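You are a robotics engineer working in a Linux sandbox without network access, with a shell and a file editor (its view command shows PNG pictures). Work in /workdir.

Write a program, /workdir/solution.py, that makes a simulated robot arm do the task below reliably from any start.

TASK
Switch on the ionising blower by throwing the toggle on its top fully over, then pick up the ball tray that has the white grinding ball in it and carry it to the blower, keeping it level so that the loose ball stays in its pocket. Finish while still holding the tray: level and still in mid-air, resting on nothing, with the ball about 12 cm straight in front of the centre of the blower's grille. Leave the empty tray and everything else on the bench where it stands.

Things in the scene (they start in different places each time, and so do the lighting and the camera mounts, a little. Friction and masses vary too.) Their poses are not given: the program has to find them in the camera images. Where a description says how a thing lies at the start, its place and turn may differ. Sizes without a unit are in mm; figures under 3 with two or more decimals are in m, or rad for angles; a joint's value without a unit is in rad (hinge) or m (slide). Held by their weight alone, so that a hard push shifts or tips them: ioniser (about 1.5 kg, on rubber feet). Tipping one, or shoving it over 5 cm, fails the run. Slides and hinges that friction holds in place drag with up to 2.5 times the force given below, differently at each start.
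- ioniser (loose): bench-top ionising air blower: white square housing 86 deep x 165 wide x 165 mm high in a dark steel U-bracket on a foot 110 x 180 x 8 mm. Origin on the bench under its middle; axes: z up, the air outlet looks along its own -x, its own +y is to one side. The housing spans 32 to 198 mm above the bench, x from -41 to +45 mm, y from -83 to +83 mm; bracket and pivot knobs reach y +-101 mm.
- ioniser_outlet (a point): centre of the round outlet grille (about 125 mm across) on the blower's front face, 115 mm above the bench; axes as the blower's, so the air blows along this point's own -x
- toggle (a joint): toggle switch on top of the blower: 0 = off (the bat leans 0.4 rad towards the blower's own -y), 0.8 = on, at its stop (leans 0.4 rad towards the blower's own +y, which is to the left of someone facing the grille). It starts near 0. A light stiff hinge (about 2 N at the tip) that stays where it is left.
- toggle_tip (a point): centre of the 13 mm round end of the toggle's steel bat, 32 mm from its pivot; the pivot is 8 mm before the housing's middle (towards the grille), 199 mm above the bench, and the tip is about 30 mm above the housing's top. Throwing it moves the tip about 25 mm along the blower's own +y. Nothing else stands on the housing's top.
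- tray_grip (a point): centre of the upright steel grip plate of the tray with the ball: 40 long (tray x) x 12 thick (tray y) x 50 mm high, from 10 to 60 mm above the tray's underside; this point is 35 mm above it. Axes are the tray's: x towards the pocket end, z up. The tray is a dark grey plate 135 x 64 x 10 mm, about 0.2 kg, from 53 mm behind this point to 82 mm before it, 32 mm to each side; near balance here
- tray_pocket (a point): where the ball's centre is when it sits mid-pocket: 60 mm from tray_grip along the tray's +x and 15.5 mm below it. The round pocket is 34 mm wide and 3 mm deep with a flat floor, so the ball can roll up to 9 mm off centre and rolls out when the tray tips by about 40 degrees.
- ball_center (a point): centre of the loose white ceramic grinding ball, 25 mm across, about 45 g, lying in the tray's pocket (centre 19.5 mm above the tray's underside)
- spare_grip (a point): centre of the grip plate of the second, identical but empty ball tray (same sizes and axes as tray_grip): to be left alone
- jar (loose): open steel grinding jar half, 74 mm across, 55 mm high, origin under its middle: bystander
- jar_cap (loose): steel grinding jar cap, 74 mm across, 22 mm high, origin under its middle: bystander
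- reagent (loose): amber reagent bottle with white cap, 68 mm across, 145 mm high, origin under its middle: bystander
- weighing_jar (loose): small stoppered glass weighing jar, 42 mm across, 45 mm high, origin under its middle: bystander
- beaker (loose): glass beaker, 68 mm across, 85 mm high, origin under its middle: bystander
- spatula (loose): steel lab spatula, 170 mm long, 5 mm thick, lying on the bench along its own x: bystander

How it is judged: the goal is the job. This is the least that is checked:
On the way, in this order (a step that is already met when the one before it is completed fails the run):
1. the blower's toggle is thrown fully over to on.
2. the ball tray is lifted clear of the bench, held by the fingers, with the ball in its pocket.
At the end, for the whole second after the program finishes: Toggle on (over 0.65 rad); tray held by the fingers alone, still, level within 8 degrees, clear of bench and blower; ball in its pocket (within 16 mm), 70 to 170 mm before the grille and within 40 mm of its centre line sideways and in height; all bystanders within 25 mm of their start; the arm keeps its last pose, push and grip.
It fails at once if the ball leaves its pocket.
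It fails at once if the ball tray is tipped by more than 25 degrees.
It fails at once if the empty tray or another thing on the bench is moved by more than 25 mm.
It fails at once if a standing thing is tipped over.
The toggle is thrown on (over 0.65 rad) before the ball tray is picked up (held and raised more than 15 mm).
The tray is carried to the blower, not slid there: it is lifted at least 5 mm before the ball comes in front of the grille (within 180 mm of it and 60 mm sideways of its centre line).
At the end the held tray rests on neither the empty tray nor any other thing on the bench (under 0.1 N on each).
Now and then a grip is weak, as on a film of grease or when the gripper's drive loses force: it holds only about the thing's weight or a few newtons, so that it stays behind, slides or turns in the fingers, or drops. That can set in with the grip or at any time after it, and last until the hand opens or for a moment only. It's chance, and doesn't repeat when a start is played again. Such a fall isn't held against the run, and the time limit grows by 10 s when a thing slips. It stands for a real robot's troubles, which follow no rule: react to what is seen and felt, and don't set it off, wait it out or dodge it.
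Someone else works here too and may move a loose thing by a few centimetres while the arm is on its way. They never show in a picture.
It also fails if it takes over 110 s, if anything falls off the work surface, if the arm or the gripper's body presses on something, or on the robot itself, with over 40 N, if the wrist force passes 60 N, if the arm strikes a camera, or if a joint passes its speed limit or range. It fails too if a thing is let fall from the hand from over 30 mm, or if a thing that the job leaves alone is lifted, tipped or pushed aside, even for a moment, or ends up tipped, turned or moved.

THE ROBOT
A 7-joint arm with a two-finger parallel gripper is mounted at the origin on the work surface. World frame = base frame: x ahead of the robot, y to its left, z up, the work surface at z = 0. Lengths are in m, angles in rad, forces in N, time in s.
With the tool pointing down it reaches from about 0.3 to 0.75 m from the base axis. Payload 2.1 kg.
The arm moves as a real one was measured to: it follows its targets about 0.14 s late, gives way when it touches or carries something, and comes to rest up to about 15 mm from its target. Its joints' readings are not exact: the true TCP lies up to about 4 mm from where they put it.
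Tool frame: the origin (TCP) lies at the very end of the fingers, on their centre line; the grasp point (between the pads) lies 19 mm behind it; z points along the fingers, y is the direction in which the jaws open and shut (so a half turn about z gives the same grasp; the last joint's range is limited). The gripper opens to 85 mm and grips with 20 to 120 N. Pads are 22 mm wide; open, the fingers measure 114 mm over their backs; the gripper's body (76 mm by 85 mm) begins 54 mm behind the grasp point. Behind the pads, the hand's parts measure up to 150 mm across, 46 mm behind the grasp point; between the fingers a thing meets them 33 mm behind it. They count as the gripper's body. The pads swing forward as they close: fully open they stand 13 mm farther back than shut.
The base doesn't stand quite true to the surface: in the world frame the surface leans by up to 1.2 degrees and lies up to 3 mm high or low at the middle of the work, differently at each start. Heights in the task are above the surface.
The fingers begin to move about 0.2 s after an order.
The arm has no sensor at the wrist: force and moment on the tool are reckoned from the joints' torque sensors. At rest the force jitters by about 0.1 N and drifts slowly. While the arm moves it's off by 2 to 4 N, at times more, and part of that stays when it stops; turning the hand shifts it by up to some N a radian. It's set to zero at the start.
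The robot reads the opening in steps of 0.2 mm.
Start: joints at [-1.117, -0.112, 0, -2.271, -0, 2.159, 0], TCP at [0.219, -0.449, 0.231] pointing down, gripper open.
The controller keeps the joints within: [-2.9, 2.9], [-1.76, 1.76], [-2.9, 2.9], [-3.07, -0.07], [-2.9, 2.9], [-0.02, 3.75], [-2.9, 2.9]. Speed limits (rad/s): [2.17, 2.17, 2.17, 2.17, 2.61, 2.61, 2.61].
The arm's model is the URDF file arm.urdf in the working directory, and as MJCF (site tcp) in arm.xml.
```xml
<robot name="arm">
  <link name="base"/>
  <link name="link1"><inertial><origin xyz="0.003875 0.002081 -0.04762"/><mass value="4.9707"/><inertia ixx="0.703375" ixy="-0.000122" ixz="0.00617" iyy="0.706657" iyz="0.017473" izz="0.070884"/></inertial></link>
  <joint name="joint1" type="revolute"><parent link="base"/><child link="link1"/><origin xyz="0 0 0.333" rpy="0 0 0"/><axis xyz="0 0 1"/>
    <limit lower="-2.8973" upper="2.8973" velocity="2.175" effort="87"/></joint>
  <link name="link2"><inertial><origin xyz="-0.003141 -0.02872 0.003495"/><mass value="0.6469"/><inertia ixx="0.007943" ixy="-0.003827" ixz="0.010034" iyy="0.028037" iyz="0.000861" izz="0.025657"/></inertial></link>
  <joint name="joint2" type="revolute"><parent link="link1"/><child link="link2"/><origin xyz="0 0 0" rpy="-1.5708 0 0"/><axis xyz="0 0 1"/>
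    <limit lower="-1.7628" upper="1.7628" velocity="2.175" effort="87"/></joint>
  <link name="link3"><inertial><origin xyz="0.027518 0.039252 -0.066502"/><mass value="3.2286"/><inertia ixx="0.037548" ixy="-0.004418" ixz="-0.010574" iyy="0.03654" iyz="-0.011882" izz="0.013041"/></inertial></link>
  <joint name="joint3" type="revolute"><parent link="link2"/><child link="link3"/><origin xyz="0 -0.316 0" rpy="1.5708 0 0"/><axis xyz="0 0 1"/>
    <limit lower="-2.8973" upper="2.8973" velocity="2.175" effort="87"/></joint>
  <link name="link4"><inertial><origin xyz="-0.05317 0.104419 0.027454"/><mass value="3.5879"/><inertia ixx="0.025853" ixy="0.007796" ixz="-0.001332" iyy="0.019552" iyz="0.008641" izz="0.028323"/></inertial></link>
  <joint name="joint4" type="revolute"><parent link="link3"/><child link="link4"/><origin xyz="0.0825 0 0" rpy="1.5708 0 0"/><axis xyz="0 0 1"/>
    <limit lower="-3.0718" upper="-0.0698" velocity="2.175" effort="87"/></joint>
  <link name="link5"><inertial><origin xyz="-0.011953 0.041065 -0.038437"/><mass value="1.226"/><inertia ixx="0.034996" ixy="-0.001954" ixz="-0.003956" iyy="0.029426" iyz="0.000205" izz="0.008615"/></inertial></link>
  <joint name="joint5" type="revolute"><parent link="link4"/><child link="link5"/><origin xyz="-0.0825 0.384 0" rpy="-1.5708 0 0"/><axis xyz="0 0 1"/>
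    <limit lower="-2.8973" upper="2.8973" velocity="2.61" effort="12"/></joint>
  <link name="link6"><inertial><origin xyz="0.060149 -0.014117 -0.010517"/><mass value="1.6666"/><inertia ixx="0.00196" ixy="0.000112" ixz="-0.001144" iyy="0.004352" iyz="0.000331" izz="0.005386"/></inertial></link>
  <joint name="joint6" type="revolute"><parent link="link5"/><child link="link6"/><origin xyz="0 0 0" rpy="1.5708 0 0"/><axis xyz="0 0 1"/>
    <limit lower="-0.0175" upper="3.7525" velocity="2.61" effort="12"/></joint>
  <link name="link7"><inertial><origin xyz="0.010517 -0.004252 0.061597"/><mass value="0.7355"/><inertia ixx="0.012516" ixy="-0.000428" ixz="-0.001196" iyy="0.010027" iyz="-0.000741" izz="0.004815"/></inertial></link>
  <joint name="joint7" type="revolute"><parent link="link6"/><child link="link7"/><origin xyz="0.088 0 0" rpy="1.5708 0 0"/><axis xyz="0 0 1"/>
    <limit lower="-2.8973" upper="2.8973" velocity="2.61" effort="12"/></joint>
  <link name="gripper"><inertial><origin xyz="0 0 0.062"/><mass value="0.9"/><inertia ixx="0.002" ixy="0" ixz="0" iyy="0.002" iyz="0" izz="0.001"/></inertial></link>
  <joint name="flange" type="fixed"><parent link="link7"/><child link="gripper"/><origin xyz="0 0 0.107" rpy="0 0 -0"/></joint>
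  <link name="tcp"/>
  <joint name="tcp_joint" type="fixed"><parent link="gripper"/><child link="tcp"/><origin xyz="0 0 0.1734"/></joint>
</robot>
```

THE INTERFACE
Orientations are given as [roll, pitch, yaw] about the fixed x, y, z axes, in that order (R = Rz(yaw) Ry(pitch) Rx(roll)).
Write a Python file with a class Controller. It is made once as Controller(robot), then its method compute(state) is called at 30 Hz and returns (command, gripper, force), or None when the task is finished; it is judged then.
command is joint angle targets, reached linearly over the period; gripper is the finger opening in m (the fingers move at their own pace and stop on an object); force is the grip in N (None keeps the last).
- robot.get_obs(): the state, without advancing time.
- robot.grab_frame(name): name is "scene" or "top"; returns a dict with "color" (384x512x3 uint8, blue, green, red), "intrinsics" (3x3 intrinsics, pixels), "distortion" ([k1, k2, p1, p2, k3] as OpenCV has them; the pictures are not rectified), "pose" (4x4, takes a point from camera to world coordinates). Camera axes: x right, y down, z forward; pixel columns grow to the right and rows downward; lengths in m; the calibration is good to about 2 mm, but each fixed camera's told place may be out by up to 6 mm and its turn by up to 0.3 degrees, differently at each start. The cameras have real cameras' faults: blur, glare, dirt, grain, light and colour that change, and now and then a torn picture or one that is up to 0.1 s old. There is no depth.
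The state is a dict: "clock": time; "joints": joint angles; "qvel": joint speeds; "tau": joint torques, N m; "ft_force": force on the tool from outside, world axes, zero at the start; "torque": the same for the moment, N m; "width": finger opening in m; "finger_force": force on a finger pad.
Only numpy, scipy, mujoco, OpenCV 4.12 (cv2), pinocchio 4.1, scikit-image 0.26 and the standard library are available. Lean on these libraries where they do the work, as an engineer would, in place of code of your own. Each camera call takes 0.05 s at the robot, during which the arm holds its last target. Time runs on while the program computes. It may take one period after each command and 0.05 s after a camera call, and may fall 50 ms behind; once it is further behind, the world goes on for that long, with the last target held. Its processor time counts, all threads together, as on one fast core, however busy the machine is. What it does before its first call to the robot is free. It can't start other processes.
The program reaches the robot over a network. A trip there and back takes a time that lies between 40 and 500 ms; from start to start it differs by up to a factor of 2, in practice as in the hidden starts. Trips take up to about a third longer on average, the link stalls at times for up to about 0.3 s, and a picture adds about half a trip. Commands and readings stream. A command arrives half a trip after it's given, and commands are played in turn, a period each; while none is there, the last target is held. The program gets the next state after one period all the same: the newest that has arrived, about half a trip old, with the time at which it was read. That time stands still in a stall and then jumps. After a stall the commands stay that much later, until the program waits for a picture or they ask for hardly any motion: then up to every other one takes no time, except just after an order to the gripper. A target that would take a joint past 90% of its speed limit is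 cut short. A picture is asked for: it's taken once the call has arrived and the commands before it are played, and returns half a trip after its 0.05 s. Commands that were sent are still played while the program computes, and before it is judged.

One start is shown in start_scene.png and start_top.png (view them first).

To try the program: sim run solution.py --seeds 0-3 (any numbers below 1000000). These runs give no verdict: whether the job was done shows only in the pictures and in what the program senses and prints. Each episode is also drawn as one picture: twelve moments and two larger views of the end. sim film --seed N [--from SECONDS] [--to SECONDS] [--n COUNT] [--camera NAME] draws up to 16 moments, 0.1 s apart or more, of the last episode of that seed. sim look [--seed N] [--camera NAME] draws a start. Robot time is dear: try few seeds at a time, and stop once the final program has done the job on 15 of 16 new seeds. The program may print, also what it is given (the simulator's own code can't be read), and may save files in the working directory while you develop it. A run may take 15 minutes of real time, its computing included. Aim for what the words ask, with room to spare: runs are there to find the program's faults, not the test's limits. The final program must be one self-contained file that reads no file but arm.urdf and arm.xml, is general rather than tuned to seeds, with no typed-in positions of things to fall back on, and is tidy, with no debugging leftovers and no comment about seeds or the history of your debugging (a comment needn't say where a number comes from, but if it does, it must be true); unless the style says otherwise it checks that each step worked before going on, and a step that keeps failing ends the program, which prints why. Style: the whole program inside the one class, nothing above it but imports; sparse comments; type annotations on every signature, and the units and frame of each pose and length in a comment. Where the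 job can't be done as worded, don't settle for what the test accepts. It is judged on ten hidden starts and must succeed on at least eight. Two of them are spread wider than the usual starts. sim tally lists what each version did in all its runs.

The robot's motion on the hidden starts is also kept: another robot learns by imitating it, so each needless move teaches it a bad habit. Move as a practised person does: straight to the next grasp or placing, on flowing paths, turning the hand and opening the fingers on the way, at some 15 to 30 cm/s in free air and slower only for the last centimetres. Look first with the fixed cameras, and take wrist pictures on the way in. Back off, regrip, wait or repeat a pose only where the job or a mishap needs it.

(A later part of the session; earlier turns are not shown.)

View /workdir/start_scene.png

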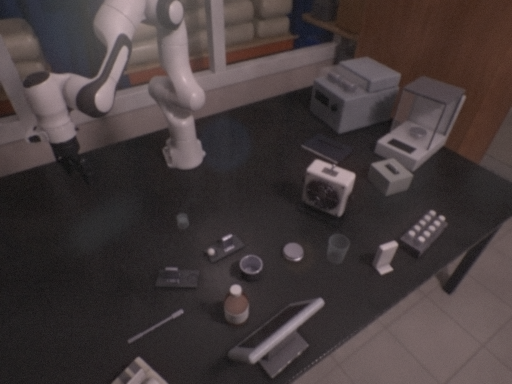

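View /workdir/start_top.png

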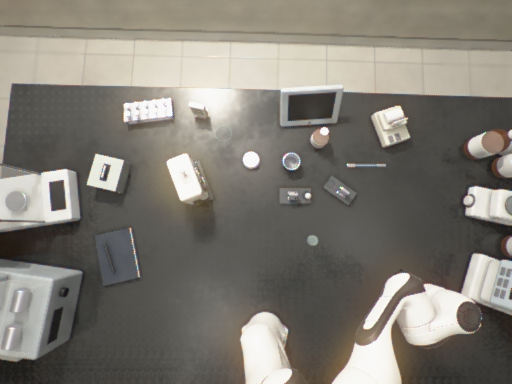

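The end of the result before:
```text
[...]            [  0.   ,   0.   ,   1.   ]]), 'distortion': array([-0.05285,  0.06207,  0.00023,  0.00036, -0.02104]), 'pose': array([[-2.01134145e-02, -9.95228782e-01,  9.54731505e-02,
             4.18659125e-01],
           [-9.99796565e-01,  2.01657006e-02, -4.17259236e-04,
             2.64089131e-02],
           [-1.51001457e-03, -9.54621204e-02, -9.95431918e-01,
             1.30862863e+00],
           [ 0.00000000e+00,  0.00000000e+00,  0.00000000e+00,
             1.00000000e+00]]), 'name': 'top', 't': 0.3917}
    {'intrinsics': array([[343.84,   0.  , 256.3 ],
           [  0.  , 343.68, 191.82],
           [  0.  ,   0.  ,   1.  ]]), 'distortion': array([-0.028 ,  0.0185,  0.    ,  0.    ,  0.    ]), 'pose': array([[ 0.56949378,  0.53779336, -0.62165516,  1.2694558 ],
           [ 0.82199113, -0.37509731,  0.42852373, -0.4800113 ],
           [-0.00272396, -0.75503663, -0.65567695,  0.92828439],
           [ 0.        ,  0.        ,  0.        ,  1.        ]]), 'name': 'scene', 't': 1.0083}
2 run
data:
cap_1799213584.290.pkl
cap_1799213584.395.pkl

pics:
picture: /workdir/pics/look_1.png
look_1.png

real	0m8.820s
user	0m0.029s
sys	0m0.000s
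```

```bash
cd /workdir; mv data/cap_1799213584.290.pkl data/a.pkl; mv data/cap_1799213584.395.pkl data/b.pkl; cat > dev/v.py <<'E'
import pickle,cv2,numpy as np
for n in 'ab':
    d=pickle.load(open(f'data/{n}.pkl','rb'))
    print(n,d['frames'][0]['pose'][:3,3])
    t=[f['color'] for f in d['frames'] if f['name']=='top']
    s=[f['color'] for f in d['frames'] if f['name']=='scene']
    a=cv2.resize(t[0][100:270,130:400],None,fx=5,fy=5,interpolation=cv2.INTER_CUBIC)
    b=cv2.resize(s[0][140:330,120:390],None,fx=5,fy=5,interpolation=cv2.INTER_CUBIC)
    b=(255*(b/255.)**0.6).astype(np.uint8)
    cv2.imwrite(f'pics/z_{n}.png',np.vstack([a,b]))
E
python dev/v.py; ls -R pics . | head -40
```

View /workdir/pics/z_a.png

View /workdir/pics/z_b.png

View /workdir/pics/look_1.png

```text
a [0.41865913 0.02640891 1.30862863]
b [4.14944250e-01 6.01161103e-05 1.28832220e+00]
.:
arm.urdf
arm.xml
data
dev
pics
start_scene.png
start_top.png

./data:
a.pkl
b.pkl

./dev:
cap.py
v.py

./pics:
look_1.png
z_a.png
z_b.png

pics:
look_1.png
z_a.png
z_b.png
```

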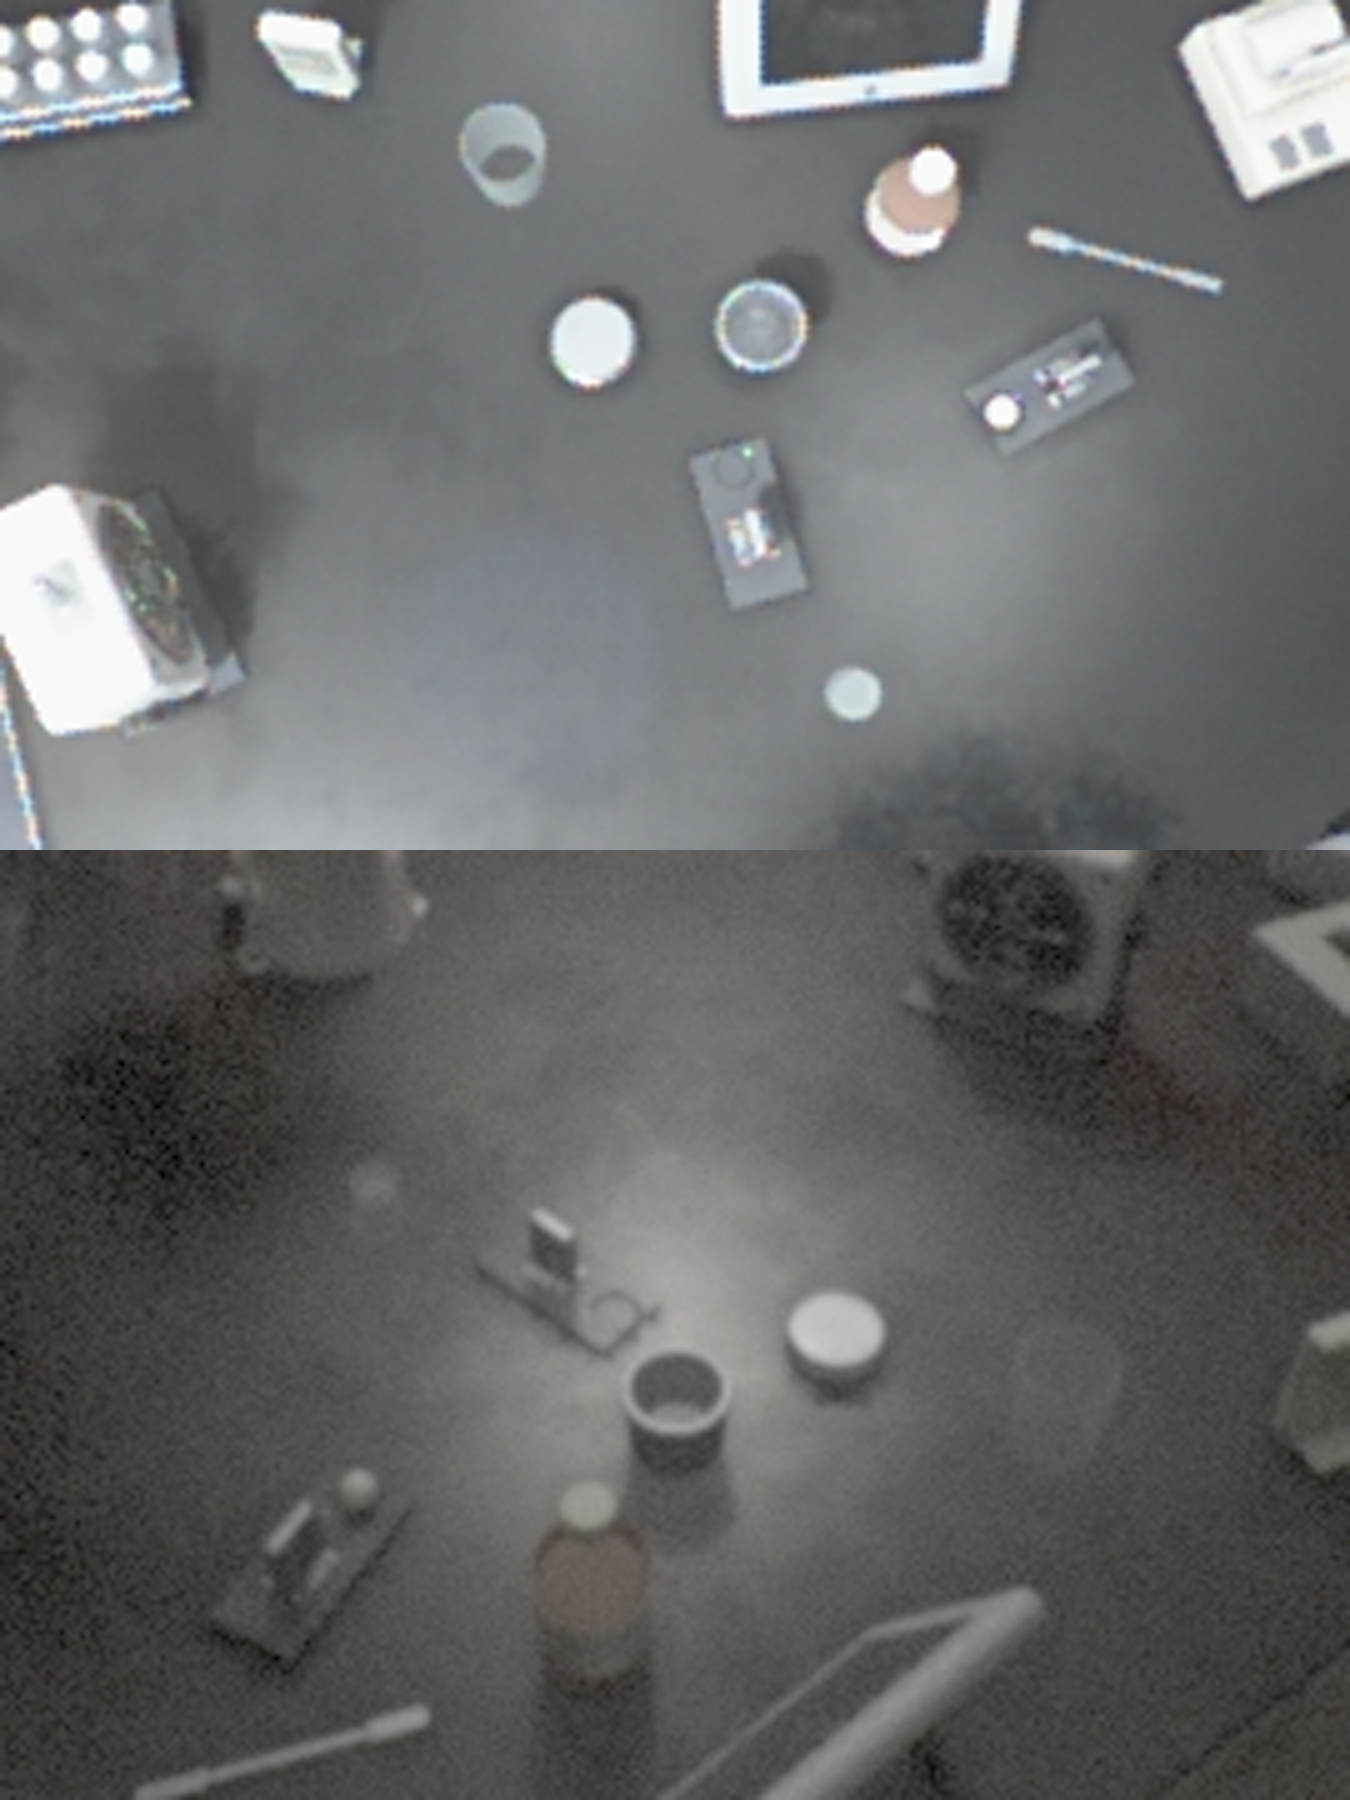

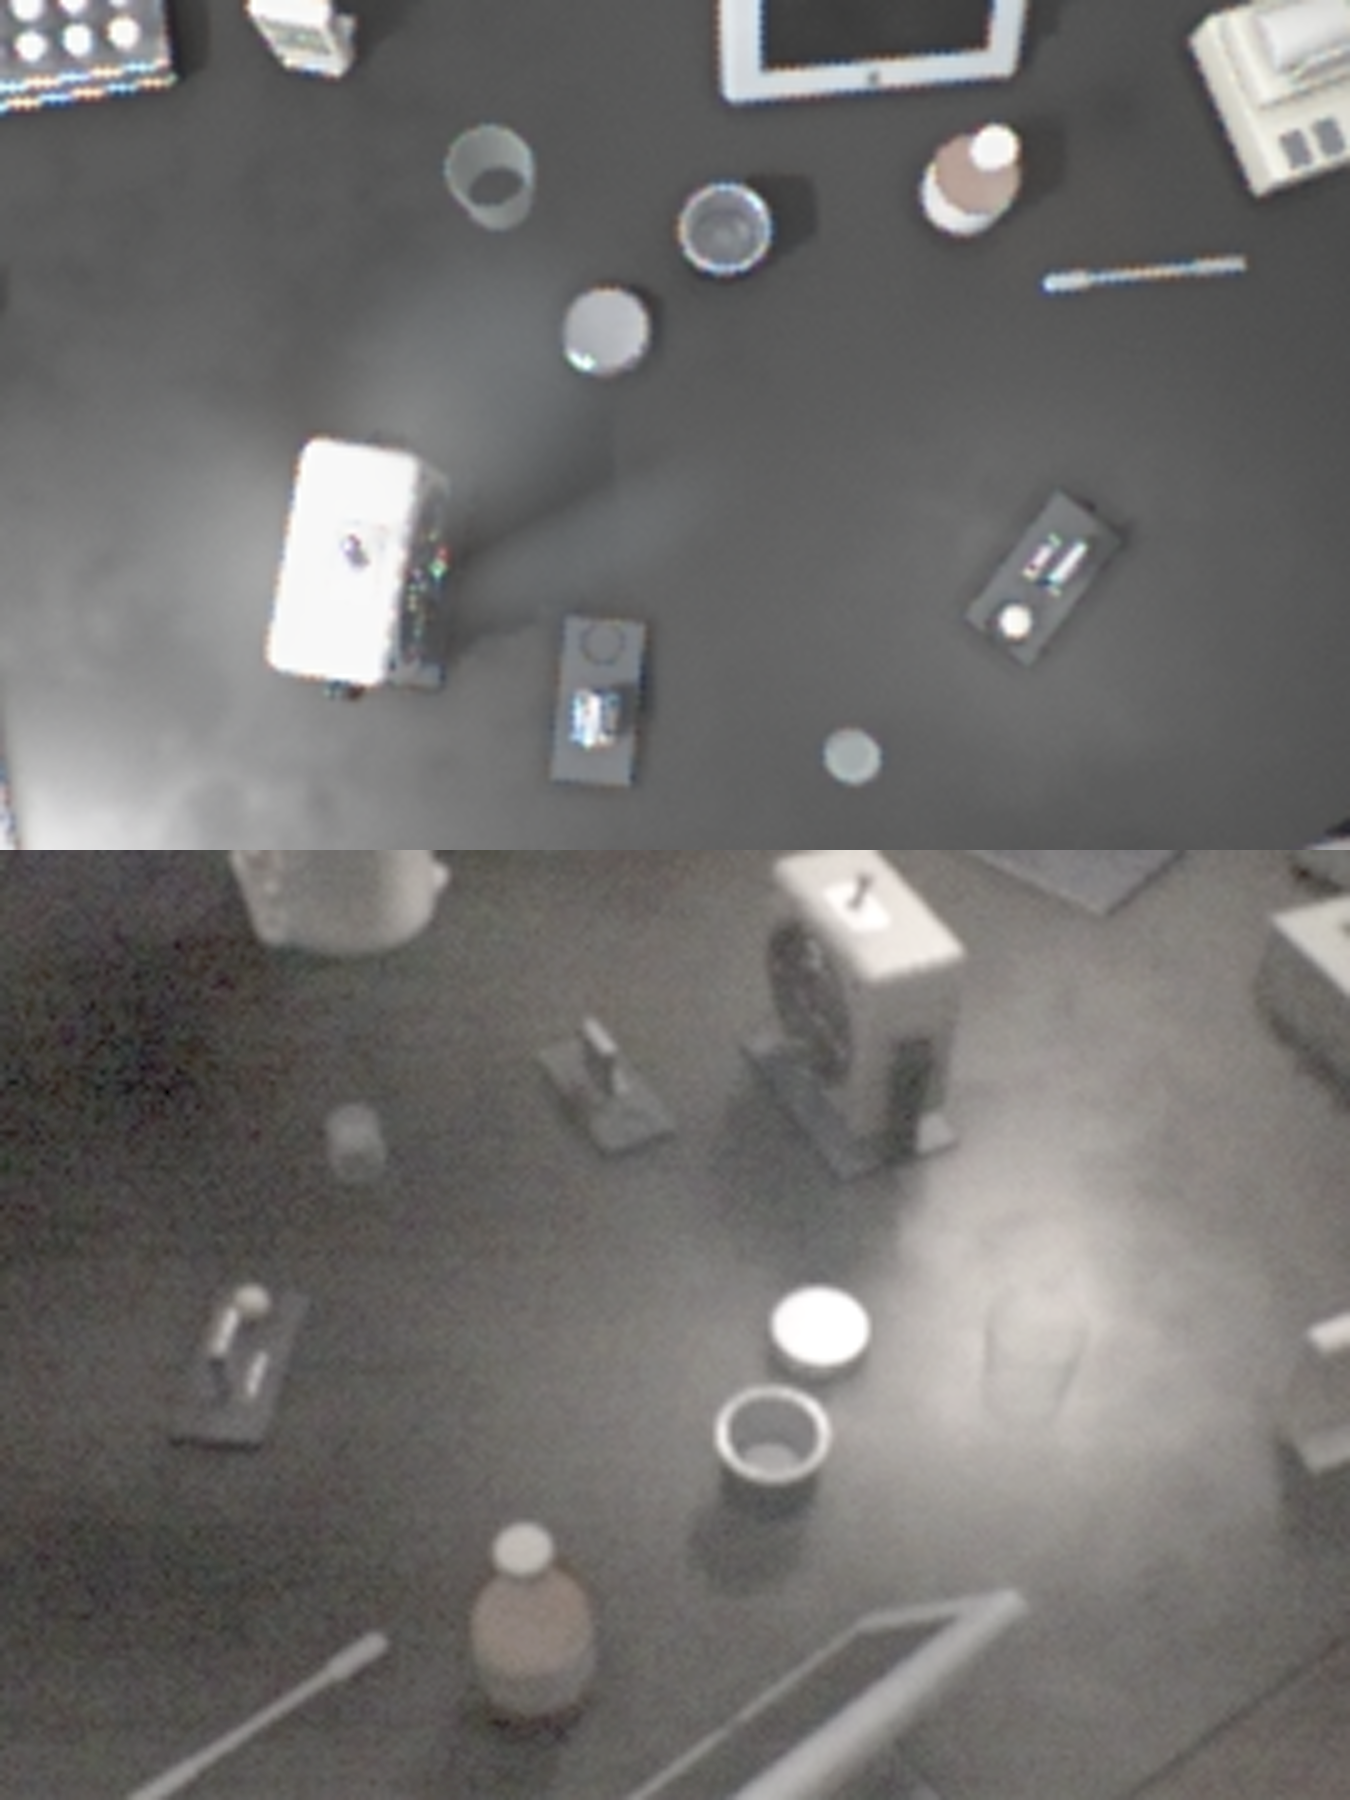

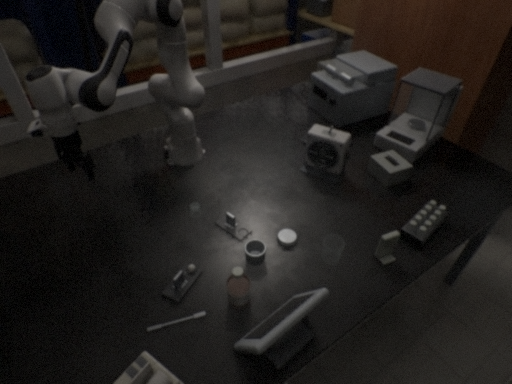

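```bash
cd /workdir; mv data/a.pkl data/s1.pkl; mv data/b.pkl data/s0.pkl; cat > dev/cap.py <<'E'
import numpy as np, pickle, time, os
class Controller:
    def __init__(self, robot):
        self.robot=robot
    def compute(self, state):
        out={'state':state,'frames':[]}
        for i in range(2):
            for n in ('top','scene'):
                f=self.robot.grab_frame(n); f['name']=n; f['t']=self.robot.get_obs()['clock']
                out['frames'].append(f)
        p=f'/workdir/data/cap_{time.time():.3f}_{os.getpid()}.pkl'
        pickle.dump(out,open(p,'wb'))
        print('FILE',p,[f['t'] for f in out['frames']])
        return None
E
sim run dev/cap.py --seeds 2-29 > dev/cap.log; python - <<'E'
import re,os
s=None
for l in open('dev/cap.log'):
    m=re.match(r'seed (\d+)',l)
    if m: s=m[1]
    if 'FILE' in l:
        os.rename(l.split()[1],f'data/s{s}.pkl'); print(s,l.split(None,2)[2].strip())
E
cat > dev/v.py <<'E'
import pickle,cv2,numpy as np
for nm,(y0,y1,x0,x1) in (('top',(80,300,90,420)),('scene',(90,340,90,420))):
  for g in range(2):
    ims=[]
    for n in range(g*15,g*15+15):
        d=pickle.load(open(f'data/s{n}.pkl','rb'))
        t=[f['color'] for f in d['frames'] if f['name']==nm][0][y0:y1,x0:x1]
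        t=cv2.resize(t,None,fx=1.7,fy=1.7,interpolation=cv2.INTER_CUBIC)
        cv2.putText(t,str(n),(5,20),0,0.7,(0,255,255),2); ims.append(t)
    cv2.imwrite(f'pics/m_{nm}{g}.png',np.vstack([np.hstack(ims[i:i+3]) for i in range(0,15,3)]))
E
python dev/v.py
```

View /workdir/pics/m_top0.png

View /workdir/pics/m_top1.png

View /workdir/pics/m_scene0.png

```text
2 [0.2667, 0.65, 1.0083, 1.4333]
3 [0.3167, 0.7333, 1.1083, 1.5917]
4 [0.3583, 0.8167, 1.3583, 1.8917]
5 [0.4667, 0.95, 1.4, 1.8667]
6 [0.3417, 0.925, 1.55, 2.0583]
7 [0.3667, 0.7417, 1.1583, 1.5833]
8 [0.3417, 0.8167, 1.2917, 1.75]
9 [0.2917, 0.6583, 1.025, 1.35]
10 [0.3583, 0.9083, 1.4417, 1.9667]
11 [0.325, 0.7, 1.1, 1.5167]
12 [0.3167, 0.725, 1.3, 1.825]
13 [0.4583, 1.05, 1.65, 2.3083]
14 [0.4083, 0.95, 1.5667, 2.1583]
15 [0.4667, 1.0333, 1.6417, 2.2917]
16 [0.275, 0.825, 1.25, 1.7417]
17 [0.3833, 1.0917, 1.8583, 2.5417]
18 [0.525, 1.0667, 1.6667, 2.1917]
19 [0.4083, 1.1083, 1.725, 2.4083]
20 [0.3, 0.7167, 1.1083, 1.5833]
21 [0.3667, 0.9417, 1.45, 1.9667]
22 [0.2083, 0.6417, 1.0583, 1.5083]
23 [0.275, 0.6583, 1.0417, 1.3583]
24 [0.475, 1.1, 1.7333, 2.4083]
25 [0.35, 0.8667, 1.4, 1.9583]
26 [0.3083, 0.8, 1.275, 1.7833]
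27 [0.275, 0.7583, 1.1583, 1.5833]
28 [0.425, 0.975, 1.45, 2.0333]
29 [0.4167, 0.9667, 1.4833, 2.1333]
```

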